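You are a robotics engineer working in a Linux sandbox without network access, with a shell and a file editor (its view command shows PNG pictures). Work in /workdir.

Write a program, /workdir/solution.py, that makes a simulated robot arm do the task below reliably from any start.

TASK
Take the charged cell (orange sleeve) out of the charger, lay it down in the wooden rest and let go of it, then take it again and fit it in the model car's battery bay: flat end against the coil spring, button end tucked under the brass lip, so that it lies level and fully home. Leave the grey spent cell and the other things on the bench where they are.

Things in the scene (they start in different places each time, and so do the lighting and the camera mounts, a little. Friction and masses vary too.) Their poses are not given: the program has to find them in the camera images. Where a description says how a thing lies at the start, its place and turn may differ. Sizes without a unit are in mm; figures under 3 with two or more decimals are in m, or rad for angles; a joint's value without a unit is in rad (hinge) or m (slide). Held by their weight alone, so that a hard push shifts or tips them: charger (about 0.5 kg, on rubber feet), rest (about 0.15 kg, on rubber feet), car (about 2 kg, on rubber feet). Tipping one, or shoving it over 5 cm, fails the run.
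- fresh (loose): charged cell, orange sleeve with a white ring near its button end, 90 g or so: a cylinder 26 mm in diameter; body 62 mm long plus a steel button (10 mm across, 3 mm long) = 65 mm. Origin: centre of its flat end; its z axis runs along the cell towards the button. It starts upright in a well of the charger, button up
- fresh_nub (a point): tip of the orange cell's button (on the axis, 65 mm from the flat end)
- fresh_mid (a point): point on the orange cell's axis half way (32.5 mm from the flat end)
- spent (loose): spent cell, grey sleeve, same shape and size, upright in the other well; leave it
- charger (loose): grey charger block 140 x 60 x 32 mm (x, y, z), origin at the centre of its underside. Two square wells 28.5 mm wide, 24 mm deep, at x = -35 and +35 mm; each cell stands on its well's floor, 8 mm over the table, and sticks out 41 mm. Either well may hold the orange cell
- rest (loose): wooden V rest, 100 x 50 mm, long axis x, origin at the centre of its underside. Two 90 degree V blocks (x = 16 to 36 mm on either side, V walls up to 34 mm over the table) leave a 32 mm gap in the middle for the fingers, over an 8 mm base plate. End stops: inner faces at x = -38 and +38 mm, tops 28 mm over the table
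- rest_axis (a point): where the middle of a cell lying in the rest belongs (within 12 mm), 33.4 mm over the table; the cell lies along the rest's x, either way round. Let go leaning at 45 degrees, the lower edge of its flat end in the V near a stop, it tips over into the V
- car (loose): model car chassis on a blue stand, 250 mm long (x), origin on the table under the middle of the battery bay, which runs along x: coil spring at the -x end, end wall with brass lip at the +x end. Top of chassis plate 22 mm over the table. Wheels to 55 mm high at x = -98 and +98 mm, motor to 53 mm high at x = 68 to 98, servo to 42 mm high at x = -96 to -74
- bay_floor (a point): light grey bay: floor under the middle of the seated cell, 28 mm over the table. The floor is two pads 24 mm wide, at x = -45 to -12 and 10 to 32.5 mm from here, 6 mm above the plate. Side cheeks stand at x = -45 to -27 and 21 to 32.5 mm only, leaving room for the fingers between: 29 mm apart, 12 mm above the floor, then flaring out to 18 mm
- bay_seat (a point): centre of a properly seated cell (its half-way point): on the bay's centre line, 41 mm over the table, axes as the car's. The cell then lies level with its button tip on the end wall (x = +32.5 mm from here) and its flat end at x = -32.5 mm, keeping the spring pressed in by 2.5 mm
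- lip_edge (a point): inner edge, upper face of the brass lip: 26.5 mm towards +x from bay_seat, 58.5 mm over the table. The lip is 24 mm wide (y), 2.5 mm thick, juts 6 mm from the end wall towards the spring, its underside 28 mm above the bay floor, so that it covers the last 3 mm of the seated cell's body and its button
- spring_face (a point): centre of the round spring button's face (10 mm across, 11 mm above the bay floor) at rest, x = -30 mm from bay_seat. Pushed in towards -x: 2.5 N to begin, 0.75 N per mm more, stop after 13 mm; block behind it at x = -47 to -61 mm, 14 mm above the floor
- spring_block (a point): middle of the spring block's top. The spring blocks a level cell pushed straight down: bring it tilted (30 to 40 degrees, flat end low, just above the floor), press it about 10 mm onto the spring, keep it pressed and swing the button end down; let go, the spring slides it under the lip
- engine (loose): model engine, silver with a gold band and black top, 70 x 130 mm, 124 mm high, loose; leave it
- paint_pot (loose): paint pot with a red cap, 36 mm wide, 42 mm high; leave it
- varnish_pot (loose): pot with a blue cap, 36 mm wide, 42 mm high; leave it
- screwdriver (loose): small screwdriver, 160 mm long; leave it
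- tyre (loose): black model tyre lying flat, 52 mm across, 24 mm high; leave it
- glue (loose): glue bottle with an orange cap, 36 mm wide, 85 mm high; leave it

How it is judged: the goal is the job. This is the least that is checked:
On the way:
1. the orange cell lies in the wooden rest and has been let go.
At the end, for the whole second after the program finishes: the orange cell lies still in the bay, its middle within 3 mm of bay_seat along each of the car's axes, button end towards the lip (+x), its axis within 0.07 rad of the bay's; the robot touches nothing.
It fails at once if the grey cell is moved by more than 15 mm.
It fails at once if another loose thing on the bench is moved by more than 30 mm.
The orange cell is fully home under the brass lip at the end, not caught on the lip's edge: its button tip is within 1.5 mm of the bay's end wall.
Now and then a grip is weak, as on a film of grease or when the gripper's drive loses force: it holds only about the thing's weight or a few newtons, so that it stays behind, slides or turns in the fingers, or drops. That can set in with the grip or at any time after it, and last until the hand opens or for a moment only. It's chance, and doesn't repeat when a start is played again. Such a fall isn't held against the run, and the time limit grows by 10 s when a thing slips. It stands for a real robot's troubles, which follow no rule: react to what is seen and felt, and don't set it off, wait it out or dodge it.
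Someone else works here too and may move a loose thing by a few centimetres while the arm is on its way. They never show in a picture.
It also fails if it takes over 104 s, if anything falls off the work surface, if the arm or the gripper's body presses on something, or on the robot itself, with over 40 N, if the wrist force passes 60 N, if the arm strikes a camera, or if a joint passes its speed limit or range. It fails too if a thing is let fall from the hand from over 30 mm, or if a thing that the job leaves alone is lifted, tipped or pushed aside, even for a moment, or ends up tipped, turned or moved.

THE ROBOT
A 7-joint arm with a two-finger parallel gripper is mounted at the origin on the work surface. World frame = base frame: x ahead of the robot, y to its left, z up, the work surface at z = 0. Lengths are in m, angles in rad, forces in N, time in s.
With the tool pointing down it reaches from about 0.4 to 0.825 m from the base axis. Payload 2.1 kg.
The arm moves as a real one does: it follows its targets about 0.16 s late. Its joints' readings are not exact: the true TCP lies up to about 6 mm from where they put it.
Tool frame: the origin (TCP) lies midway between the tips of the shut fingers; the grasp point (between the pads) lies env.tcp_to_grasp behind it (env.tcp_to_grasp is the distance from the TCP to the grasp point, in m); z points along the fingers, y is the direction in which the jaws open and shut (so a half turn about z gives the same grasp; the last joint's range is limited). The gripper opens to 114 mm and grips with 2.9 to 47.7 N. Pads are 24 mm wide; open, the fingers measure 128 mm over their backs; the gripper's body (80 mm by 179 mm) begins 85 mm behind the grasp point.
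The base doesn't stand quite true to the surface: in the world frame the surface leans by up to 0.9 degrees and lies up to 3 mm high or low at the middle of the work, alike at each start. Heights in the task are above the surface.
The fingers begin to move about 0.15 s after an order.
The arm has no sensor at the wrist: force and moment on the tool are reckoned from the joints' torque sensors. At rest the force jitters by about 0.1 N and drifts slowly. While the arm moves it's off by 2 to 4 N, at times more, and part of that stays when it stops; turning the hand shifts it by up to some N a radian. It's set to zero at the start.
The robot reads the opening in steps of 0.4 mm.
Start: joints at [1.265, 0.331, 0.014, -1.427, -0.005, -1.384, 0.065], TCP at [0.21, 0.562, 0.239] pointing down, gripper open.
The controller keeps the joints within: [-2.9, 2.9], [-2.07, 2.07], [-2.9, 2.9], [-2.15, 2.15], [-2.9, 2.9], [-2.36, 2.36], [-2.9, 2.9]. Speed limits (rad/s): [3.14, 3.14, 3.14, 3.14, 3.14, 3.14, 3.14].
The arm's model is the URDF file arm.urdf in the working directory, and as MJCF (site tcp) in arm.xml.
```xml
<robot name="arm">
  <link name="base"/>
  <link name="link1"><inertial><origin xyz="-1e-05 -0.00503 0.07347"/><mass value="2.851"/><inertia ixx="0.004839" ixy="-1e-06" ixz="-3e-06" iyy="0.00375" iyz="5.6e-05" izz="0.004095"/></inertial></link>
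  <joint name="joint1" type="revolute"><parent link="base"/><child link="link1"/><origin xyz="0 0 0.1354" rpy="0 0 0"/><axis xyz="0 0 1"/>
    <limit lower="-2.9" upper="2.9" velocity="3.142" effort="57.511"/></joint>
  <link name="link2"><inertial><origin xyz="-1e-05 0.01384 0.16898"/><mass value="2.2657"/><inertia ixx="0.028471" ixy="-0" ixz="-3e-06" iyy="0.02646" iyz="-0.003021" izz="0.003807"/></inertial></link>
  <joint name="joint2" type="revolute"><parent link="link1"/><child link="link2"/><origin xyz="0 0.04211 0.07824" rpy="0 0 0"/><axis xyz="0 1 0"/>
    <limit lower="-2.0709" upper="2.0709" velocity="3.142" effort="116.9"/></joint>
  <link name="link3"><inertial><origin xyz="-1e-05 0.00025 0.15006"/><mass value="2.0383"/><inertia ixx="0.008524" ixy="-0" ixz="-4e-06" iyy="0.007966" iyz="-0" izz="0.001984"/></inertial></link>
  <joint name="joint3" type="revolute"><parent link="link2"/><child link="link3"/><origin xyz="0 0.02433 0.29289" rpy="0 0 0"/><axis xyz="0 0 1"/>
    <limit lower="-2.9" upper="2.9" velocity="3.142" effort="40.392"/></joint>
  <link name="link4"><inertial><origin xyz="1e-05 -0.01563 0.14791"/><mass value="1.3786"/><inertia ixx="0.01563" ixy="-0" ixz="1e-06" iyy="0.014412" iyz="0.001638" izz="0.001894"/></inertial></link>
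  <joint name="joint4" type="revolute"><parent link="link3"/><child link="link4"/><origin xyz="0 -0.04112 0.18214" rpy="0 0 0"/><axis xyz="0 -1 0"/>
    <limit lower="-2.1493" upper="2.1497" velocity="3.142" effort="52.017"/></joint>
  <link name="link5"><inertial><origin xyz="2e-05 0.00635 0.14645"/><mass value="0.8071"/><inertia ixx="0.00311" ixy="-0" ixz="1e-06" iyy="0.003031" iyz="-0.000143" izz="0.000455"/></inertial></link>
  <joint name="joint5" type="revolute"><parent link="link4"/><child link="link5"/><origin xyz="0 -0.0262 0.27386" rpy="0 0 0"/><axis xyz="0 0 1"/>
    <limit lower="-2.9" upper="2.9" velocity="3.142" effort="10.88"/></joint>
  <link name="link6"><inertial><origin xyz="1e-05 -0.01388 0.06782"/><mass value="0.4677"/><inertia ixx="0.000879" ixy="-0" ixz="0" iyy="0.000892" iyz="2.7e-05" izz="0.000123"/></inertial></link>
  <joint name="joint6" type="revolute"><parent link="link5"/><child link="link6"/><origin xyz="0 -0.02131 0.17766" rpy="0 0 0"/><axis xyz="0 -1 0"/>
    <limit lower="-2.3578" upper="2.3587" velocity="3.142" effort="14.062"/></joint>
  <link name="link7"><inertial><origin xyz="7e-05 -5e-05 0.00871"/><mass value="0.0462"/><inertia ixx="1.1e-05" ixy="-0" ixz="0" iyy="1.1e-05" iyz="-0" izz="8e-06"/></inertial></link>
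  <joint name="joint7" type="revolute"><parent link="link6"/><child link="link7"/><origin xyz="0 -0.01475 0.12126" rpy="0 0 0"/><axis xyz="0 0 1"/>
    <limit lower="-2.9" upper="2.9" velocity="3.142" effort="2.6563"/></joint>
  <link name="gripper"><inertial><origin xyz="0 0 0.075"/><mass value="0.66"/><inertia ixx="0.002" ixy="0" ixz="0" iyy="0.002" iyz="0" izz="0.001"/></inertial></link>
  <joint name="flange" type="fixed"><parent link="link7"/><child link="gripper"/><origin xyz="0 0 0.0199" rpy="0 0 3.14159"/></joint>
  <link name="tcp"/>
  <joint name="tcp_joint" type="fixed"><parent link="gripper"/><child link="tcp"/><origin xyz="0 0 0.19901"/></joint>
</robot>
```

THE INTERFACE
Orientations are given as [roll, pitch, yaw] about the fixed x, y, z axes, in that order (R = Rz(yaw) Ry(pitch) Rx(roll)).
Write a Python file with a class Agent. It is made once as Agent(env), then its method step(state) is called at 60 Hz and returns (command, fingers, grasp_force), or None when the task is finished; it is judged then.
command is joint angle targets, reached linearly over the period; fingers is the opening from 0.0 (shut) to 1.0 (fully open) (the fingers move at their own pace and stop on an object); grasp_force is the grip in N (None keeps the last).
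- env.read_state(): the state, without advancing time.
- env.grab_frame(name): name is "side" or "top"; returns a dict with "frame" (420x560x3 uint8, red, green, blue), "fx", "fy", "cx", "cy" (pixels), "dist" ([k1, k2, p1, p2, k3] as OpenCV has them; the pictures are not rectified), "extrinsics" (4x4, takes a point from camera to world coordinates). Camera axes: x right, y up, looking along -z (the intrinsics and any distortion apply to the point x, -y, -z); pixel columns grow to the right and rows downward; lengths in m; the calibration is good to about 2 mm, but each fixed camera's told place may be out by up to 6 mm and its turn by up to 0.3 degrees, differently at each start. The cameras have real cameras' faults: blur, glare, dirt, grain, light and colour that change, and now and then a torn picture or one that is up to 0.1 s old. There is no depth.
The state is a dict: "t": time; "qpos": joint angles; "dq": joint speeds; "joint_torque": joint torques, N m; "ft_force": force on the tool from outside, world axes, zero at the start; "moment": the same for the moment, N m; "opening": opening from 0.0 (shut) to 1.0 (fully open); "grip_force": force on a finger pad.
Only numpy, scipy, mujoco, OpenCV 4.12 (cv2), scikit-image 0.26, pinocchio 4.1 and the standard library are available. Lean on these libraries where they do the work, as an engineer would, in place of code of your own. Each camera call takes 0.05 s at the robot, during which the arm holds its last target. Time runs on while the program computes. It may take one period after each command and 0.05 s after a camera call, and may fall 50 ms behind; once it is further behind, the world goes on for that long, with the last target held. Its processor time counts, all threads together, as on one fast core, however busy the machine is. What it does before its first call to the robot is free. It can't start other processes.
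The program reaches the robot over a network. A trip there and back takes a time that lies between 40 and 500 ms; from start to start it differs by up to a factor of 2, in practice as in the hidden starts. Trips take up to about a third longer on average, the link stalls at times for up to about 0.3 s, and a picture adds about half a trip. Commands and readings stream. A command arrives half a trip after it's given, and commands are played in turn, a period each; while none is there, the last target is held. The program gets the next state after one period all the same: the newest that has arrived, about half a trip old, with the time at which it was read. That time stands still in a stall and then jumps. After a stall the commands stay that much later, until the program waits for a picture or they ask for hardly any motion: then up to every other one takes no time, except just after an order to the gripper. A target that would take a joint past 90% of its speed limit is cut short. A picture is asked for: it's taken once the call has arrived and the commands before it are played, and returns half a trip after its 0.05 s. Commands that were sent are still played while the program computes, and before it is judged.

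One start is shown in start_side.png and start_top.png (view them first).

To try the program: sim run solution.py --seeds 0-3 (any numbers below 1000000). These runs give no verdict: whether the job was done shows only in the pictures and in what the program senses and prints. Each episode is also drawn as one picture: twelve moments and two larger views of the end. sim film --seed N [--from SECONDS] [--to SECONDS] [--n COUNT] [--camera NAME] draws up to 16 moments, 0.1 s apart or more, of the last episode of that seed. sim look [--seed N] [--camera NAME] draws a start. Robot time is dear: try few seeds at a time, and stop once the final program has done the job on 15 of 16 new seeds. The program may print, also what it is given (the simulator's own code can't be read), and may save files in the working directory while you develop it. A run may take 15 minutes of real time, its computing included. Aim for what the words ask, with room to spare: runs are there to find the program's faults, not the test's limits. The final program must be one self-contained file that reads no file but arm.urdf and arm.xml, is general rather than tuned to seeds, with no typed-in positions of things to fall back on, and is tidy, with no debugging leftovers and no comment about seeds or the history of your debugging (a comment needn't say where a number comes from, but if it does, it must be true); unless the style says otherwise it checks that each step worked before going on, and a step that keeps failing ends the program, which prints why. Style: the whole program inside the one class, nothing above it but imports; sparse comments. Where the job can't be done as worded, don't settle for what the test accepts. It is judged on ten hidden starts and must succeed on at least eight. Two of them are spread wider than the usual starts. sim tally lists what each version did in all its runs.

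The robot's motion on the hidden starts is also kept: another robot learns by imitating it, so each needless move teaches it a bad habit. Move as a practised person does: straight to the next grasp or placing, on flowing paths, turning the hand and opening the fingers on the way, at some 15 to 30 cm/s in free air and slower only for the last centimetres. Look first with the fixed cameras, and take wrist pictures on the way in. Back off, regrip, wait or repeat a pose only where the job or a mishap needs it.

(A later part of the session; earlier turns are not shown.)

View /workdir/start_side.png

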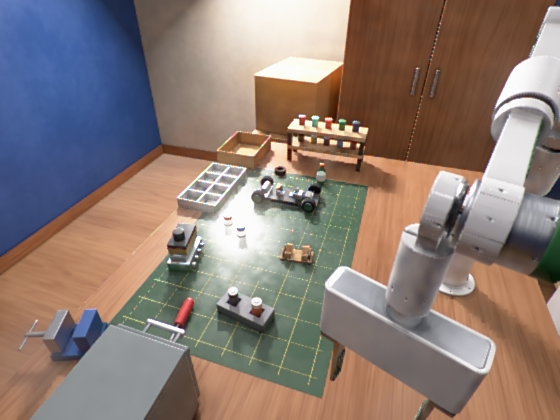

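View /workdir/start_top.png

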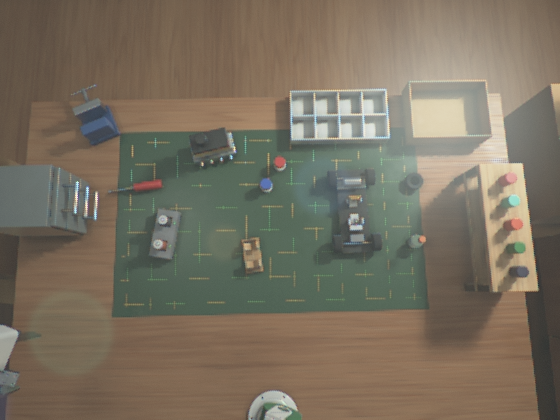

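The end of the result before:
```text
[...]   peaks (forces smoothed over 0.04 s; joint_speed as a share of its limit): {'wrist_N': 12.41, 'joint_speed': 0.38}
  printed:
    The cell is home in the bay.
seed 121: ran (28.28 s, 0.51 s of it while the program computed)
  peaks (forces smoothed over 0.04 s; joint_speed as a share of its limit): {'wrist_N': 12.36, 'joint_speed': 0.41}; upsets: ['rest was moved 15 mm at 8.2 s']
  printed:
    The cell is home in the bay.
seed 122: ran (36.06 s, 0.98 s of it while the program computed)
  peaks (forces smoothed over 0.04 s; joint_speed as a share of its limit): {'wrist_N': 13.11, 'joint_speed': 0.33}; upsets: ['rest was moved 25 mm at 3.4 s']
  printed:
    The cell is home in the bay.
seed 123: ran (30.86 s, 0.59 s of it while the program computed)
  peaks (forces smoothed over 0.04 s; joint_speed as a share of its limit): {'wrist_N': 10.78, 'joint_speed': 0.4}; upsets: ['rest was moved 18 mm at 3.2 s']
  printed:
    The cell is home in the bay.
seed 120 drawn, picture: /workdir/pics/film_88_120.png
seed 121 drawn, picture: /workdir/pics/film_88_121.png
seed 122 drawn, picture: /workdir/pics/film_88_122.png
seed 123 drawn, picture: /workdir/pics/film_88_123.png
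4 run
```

```bash
cd /workdir && export OMP_NUM_THREADS=1 OPENBLAS_NUM_THREADS=1 && sim run solution.py --seeds 124-127;  sim run solution.py --seeds 128-131
```

```text
seed 124: ran (29.27 s, 0.59 s of it while the program computed)
  peaks (forces smoothed over 0.04 s; joint_speed as a share of its limit): {'wrist_N': 12.72, 'joint_speed': 0.4}
  printed:
    The cell is home in the bay.
seed 125: ran (28.5 s, 0.68 s of it while the program computed)
  peaks (forces smoothed over 0.04 s; joint_speed as a share of its limit): {'wrist_N': 13.09, 'joint_speed': 0.36}; upsets: ['rest was moved 32 mm at 3.2 s']
  printed:
    The cell is home in the bay.
seed 126: ran (30.35 s, 0.72 s of it while the program computed)
  peaks (forces smoothed over 0.04 s; joint_speed as a share of its limit): {'wrist_N': 11.9, 'joint_speed': 0.34}; upsets: ['rest was moved 18 mm at 3.7 s']
  printed:
    The cell is home in the bay.
seed 127: ran (27.06 s, 0.57 s of it while the program computed)
  peaks (forces smoothed over 0.04 s; joint_speed as a share of its limit): {'wrist_N': 14.43, 'joint_speed': 0.34}
  printed:
    The cell is home in the bay.
seed 124 drawn, picture: /workdir/pics/film_92_124.png
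seed 125 drawn, picture: /workdir/pics/film_92_125.png
seed 126 drawn, picture: /workdir/pics/film_92_126.png
seed 127 drawn, picture: /workdir/pics/film_92_127.png
4 run
seed 128: ran (29.77 s, 0.53 s of it while the program computed)
  peaks (forces smoothed over 0.04 s; joint_speed as a share of its limit): {'wrist_N': 22.5, 'joint_speed': 0.38}
  printed:
    The cell is home in the bay.
seed 129: ran (27.42 s, 0.48 s of it while the program computed)
  peaks (forces smoothed over 0.04 s; joint_speed as a share of its limit): {'wrist_N': 11.72, 'joint_speed': 0.41}
  printed:
    The cell is home in the bay.
seed 130: ran (27.58 s, 0.67 s of it while the program computed)
  peaks (forces smoothed over 0.04 s; joint_speed as a share of its limit): {'wrist_N': 11.16, 'joint_speed': 0.35}; upsets: ['rest was moved 34 mm at 3.0 s']
  printed:
    The cell is home in the bay.
seed 131: ran (29.85 s, 0.61 s of it while the program computed)
  peaks (forces smoothed over 0.04 s; joint_speed as a share of its limit): {'wrist_N': 12.03, 'joint_speed': 0.4}
  printed:
    The cell is home in the bay.
seed 128 drawn, picture: /workdir/pics/film_96_128.png
seed 129 drawn, picture: /workdir/pics/film_96_129.png
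seed 130 drawn, picture: /workdir/pics/film_96_130.png
seed 131 drawn, picture: /workdir/pics/film_96_131.png
4 run
```

```bash
cd /workdir && python - <<'E'
import cv2,glob,numpy as np
ims=[]
for s in range(116,132):
    im=cv2.imread(sorted(glob.glob(f'pics/film_*_{s}.png'))[-1]); r=im[830:920,860:990].astype(np.float32)
    red=cv2.GaussianBlur(np.clip((r[...,2]-r[...,1])/(r[...,1]+30),0,1),(0,0),3); g=cv2.GaussianBlur((r.mean(2)<70).astype(np.float32),(0,0),12)
    y,x=np.unravel_index((red*g).argmax(),red.shape); y+=830;x+=860
    c=cv2.resize(im[y-28:y+28,x-38:x+38],None,fx=5,fy=5,interpolation=cv2.INTER_CUBIC); cv2.putText(c,str(s),(3,18),0,.6,(0,255,255),2); ims.append(c)
cv2.imwrite('o.png',np.vstack([np.hstack(ims[i:i+4]) for i in range(0,16,4)]))
E
sim tally | tail -25; head -12 solution.py; grep -n 'print\|#' solution.py; python -m pyflakes solution.py 2>&1 | head
```

View /workdir/o.png

```text
versions 1-17: 51 runs
version 18, dev.py: 2 runs, on seeds 20,26; peak wrist force 16 N, highest fall 1 mm, largest shift of a thing to be left alone 0 mm
version 19, dev.py: 2 runs, on seeds 26,28; peak wrist force 18 N, highest fall 1 mm, largest shift of a thing to be left alone 0 mm
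version 20, dev.py: 1 runs, on seeds 21; peak wrist force 12 N, highest fall 0 mm, largest shift of a thing to be left alone 0 mm
version 21, dev.py: 1 runs, on seeds 26; peak wrist force 13 N, highest fall 2 mm, largest shift of a thing to be left alone 0 mm
version 22, solution.py: 8 runs, on seeds 100-107; peak wrist force 25 N, highest fall 31 mm, largest shift of a thing to be left alone 54 mm
version 23, dev.py: 2 runs, on seeds 100,107; peak wrist force 22 N, highest fall 0 mm, largest shift of a thing to be left alone 0 mm
version 24, dev.py: 2 runs, on seeds 100,107; peak wrist force 18 N, highest fall 0 mm, largest shift of a thing to be left alone 0 mm
version 25, dev.py: 1 runs, on seeds 107; peak wrist force 20 N, highest fall 0 mm, largest shift of a thing to be left alone 0 mm
version 26, solution.py: 8 runs, on seeds 108-115; peak wrist force 16 N, highest fall 0 mm, largest shift of a thing to be left alone 0 mm
version 27, dev.py: 1 runs, on seeds 115; peak wrist force 4 N, highest fall 0 mm, largest shift of a thing to be left alone 0 mm
version 28, dev.py: 1 runs, on seeds 115; peak wrist force 11 N, highest fall 0 mm, largest shift of a thing to be left alone 0 mm
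version 29, solution.py as it stands: 16 runs, on seeds 116-131; peak wrist force 22 N, highest fall 0 mm, largest shift of a thing to be left alone 1 mm
import itertools

import cv2
import mujoco
import numpy as np
from scipy.spatial.transform import Rotation, Slerp


class Agent:
    """Moves the orange cell from the charger to the rest, and from there into the car's bay.

    Things, and the gripper's own body, are found by aligning drawings of them with the pictures. One Kalman
22:    # Starting values for the filter, from a calibration on pictures of the hand and the bench
24:    TABLE_LIE = (-0.001, -0.0057, -0.0078)  # height, slope along x, slope along y
32:    GIVE = 0.0022  # m per N, spring and arm together
45:        self.spot = None  # the cell while it is not held: (what it lies on, its pose there)
46:        self.grip = None  # the tool in the cell's frame while it is held
60:    # ---- the job
76:                print("The cell is home in the bay.")
79:                print(f"{self.state['t']:.1f} s: {why}")
80:        print("Giving up: too many steps have failed.")
101:            # glare can hide the cell, but it can't roll out of the rest or the bay once it has been found there
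109:        # a propped cell's slope is only roughly known, so it goes by way of the rest
133:                raise  # anything nearer than that is just an early touch-down
134:        if len(poses) > 1:  # the cell hangs too steeply: let it pivot in a light grip
189:        level = -0.03  # the spring's push tips the hand back by about this much
250:    # ---- grasps and placings
350:    # ---- motion
462:    # ---- geometry
515:    # ---- finding the things and the hand
664:    # ---- finding the cell
684:            orange = self.orange * np.clip((262 - np.float32(view["frame"][..., 1])) / 150, 0.25, 1)  # highlights pale it
695:            weight = (hidden == 0) * np.clip(2.2 - 2.5 * behind / orange, 0.3, 1)  # a reddish background says little
805:    # ---- drawing and matching
889:        waves = np.float32(np.c_[np.cos(bearing), np.sin(bearing)])  # the background may vary round the outline
901:        trust = 0.33 if view["name"] == "top" else 0.0  # glare can turn the side view's contrasts round
924:    # ---- shapes: convex prisms, sizes in mm, painted in order of layer
```

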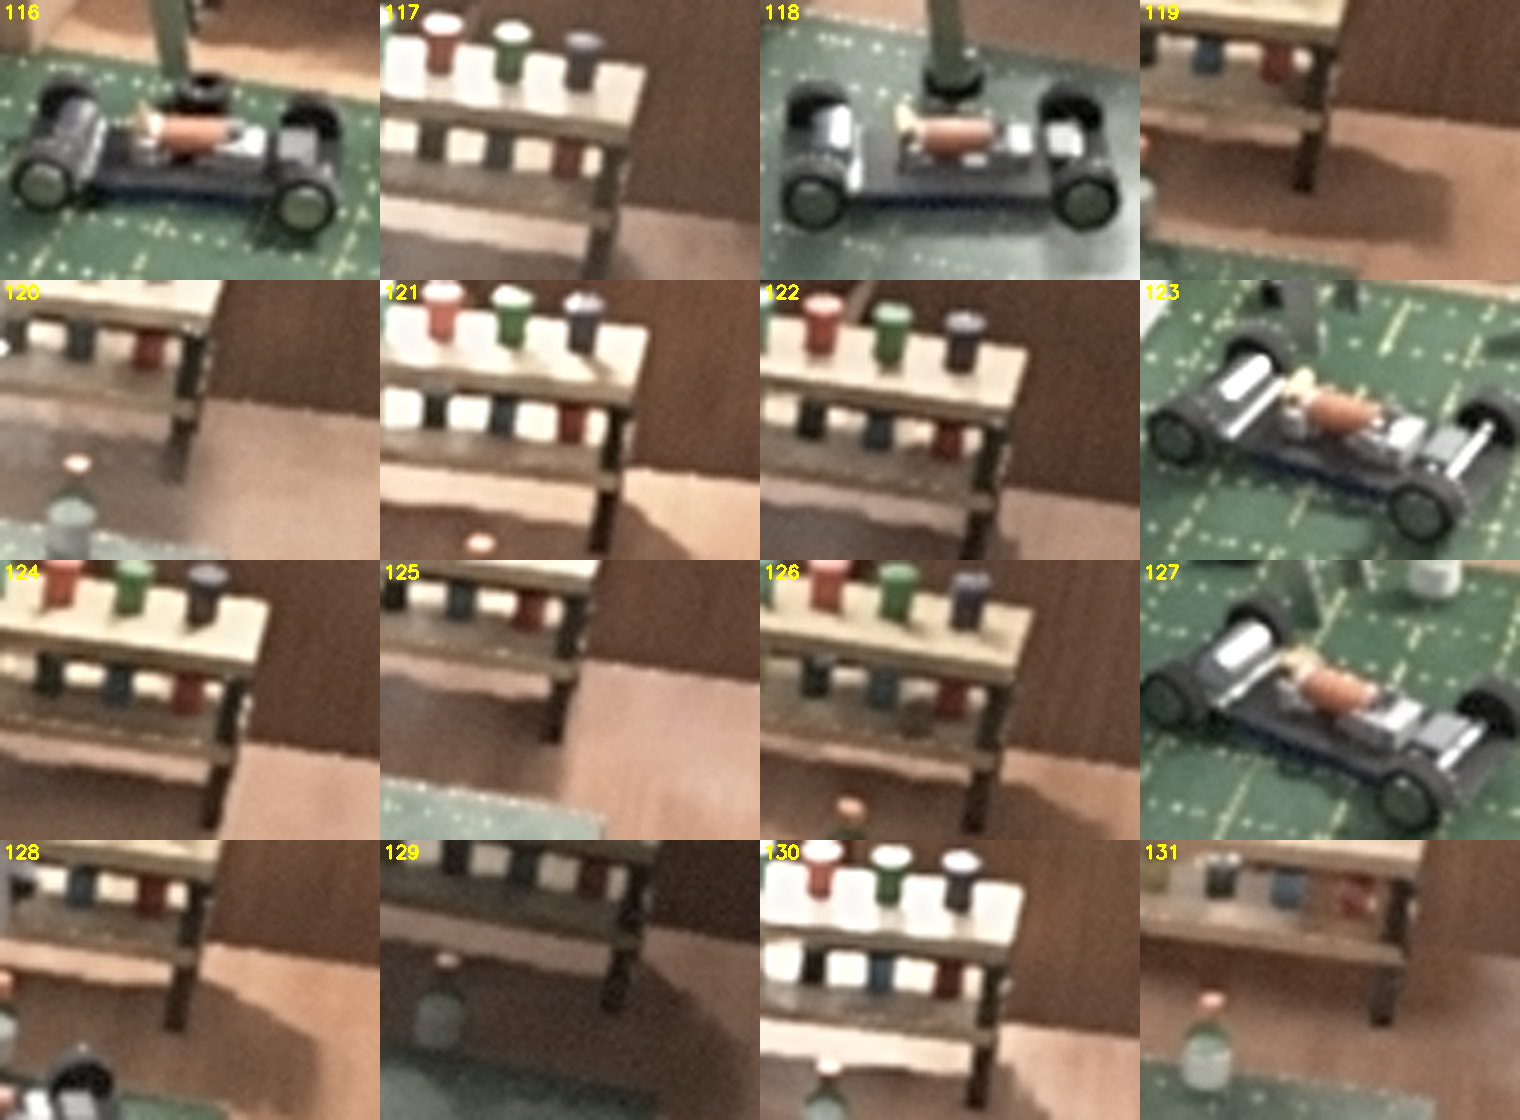

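```bash
cd /workdir && python - <<'E'
import cv2,glob,numpy as np
ims=[]
for s in range(116,132):
    im=cv2.imread(sorted(glob.glob(f'pics/film_*_{s}.png'))[-1])
    c=cv2.resize(im[845:915,865:975],None,fx=4,fy=4,interpolation=cv2.INTER_CUBIC); cv2.putText(c,str(s),(3,18),0,.6,(0,255,255),2); ims.append(c)
cv2.imwrite('o.png',np.vstack([np.hstack(ims[i:i+4]) for i in range(0,16,4)]))
ims=[]
for s in range(100,108):
    f=sorted(glob.glob(f'pics/film_*_{s}.png'))[0]; print(f); im=cv2.imread(f)
    a=cv2.resize(im[:225,:300],(600,450),interpolation=cv2.INTER_CUBIC)[130:400,170:450]; b=im[675:,600:][130:400,170:450]
    c=np.hstack([a,b]); cv2.putText(c,str(s),(3,18),0,.6,(0,255,255),2); ims.append(c)
ims.append(ims[0]*0)
cv2.imwrite('o2.png',np.vstack([np.hstack(ims[i:i+3]) for i in range(0,9,3)]))
E
sim tally --help | head
```

View /workdir/o.png

View /workdir/o2.png

```text
pics/film_65_100.png
pics/film_65_101.png
pics/film_65_102.png
pics/film_65_103.png
pics/film_65_104.png
pics/film_65_105.png
pics/film_65_106.png
pics/film_65_107.png
usage: sim tally [-h] [program]

positional arguments:
  program

options:
  -h, --help  show this help message and exit
```

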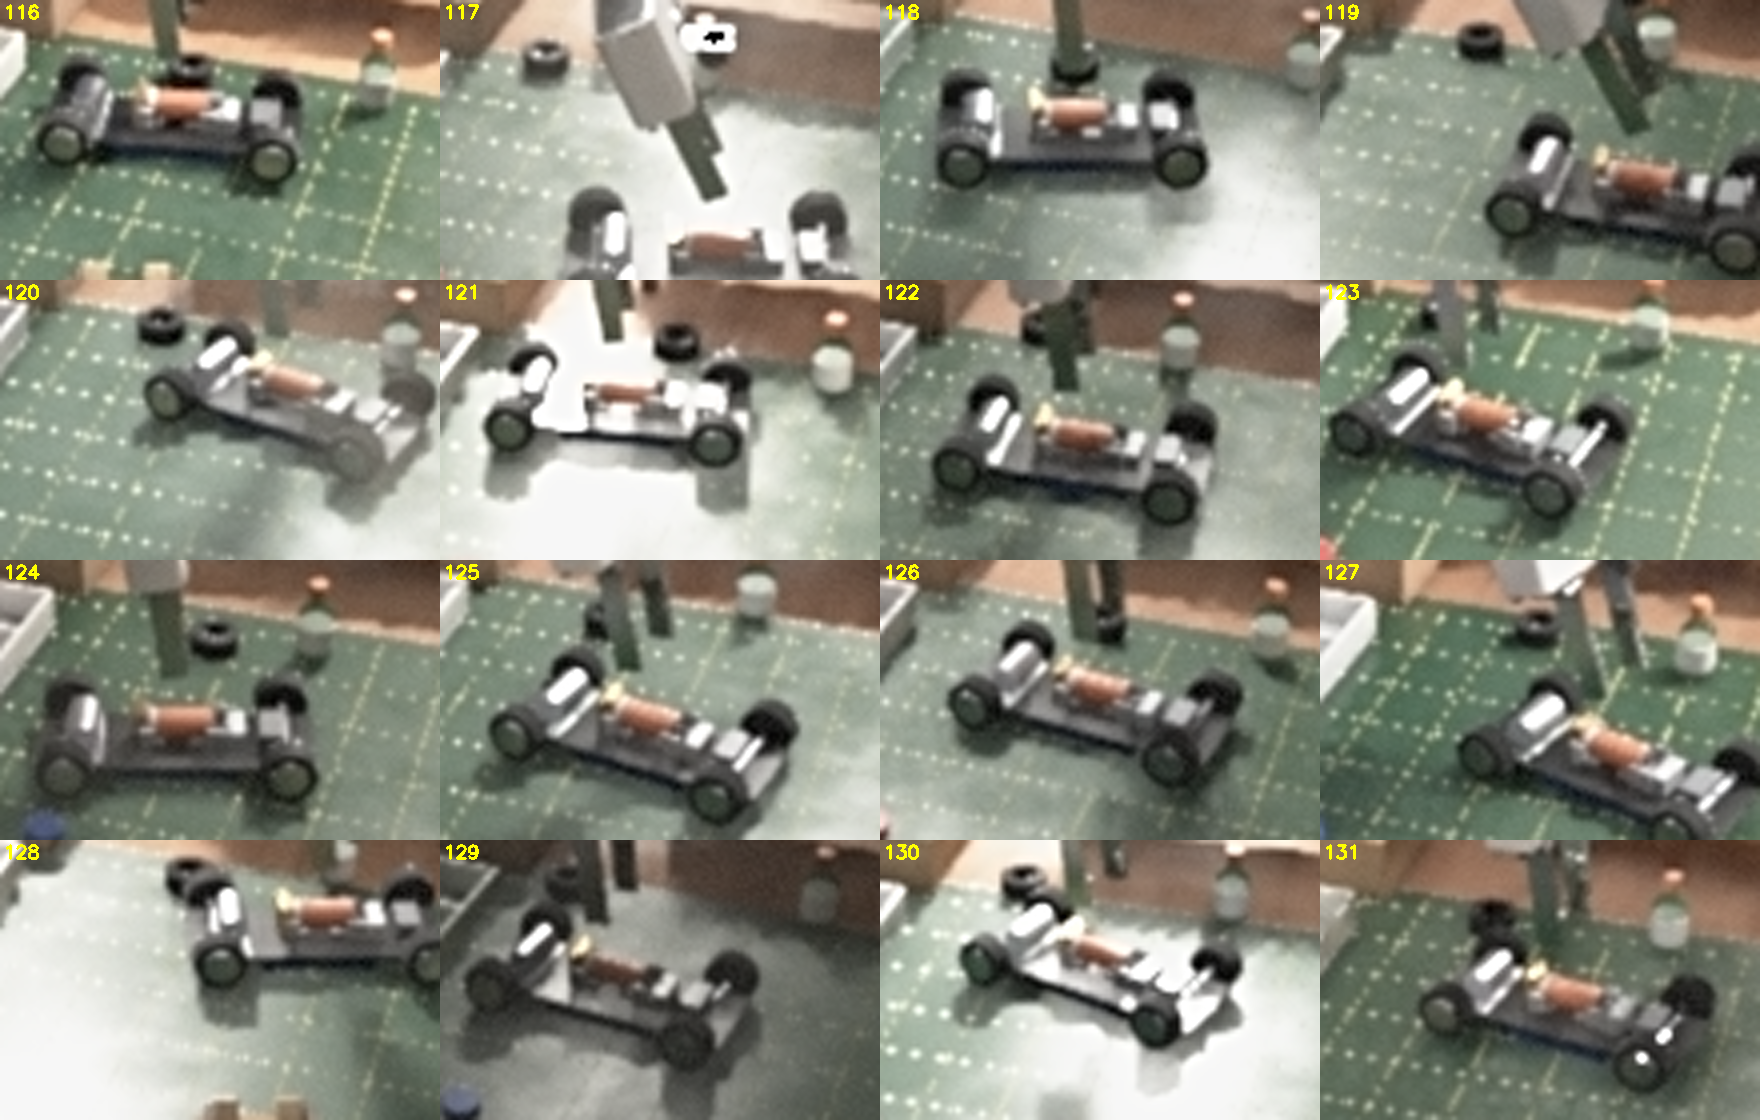

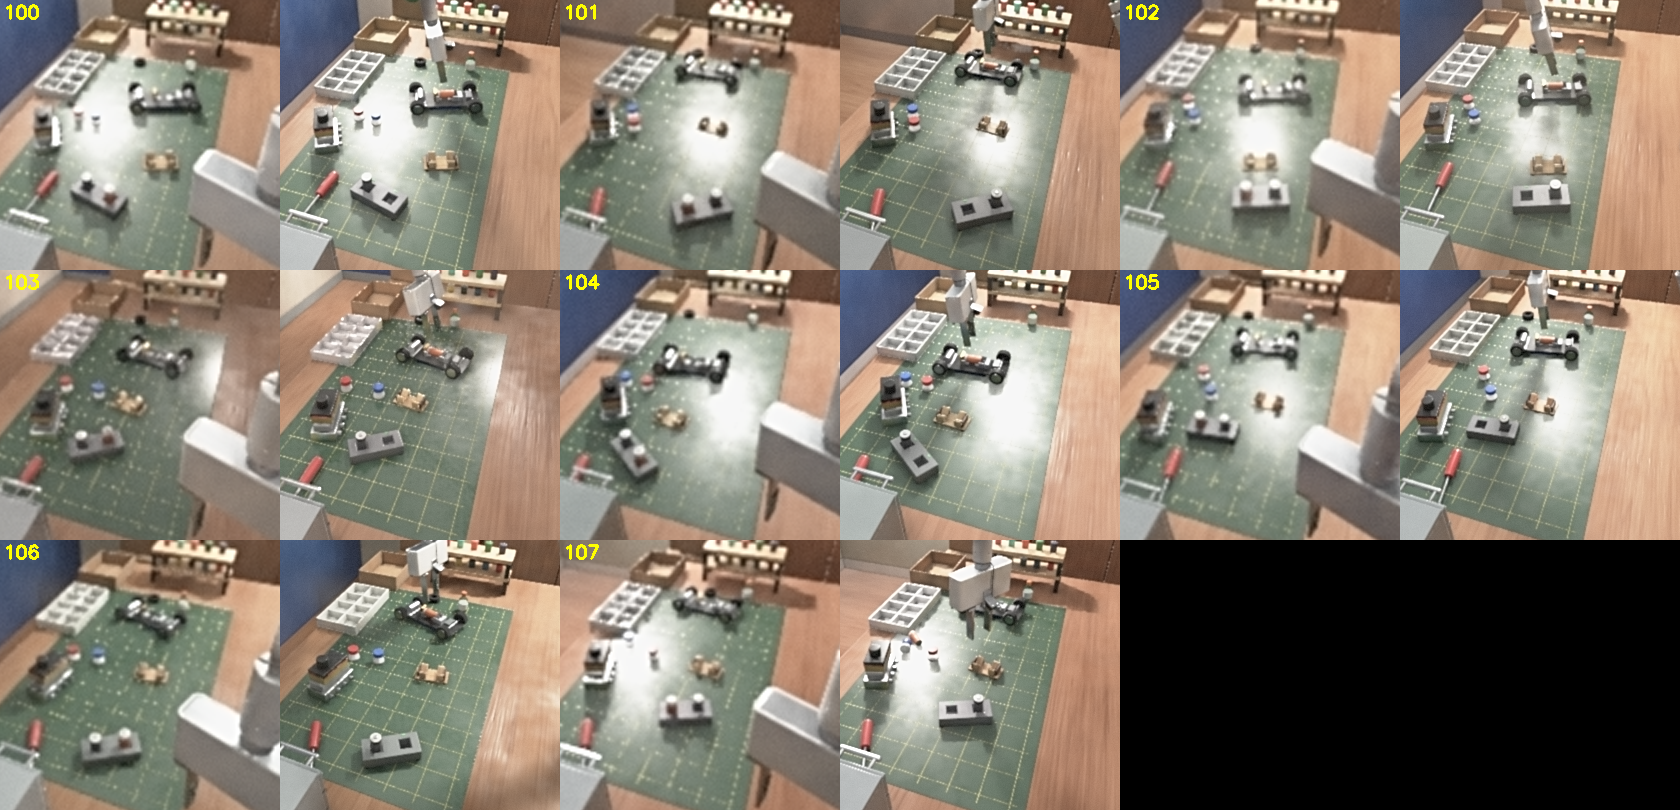

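View /workdir/pics/film_65_107.png

```bash
cd /workdir && grep -rl "seed 107: " /tmp/bash_jobs.*/*/stdout | xargs grep -h -A12 "seed 107: " | head -40; grep -rh -A5 "seed 104: " /tmp/bash_jobs.*/*/stdout | head
```

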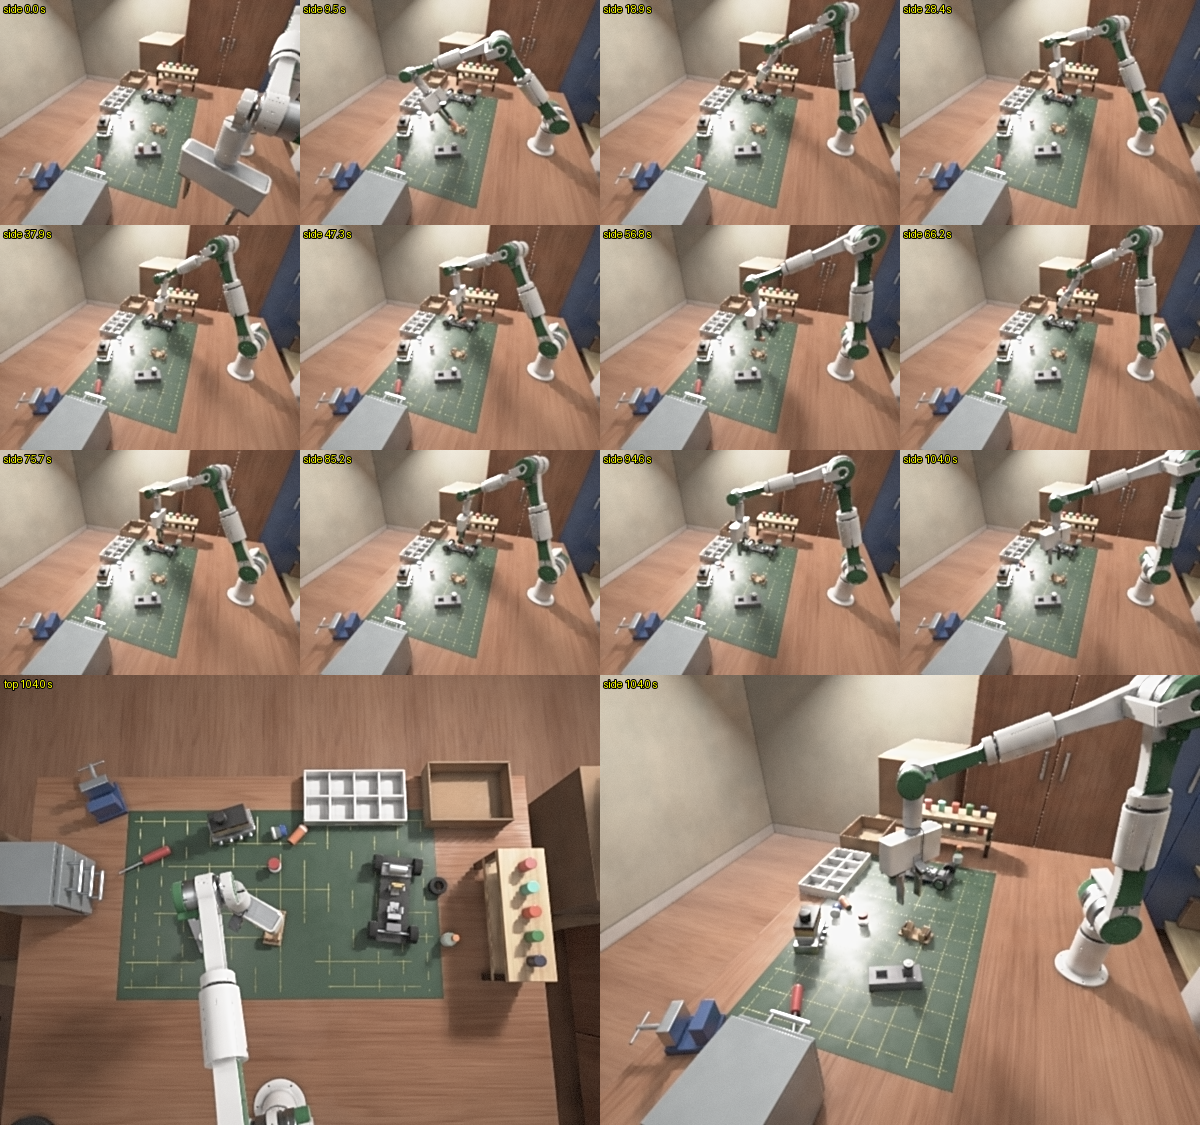

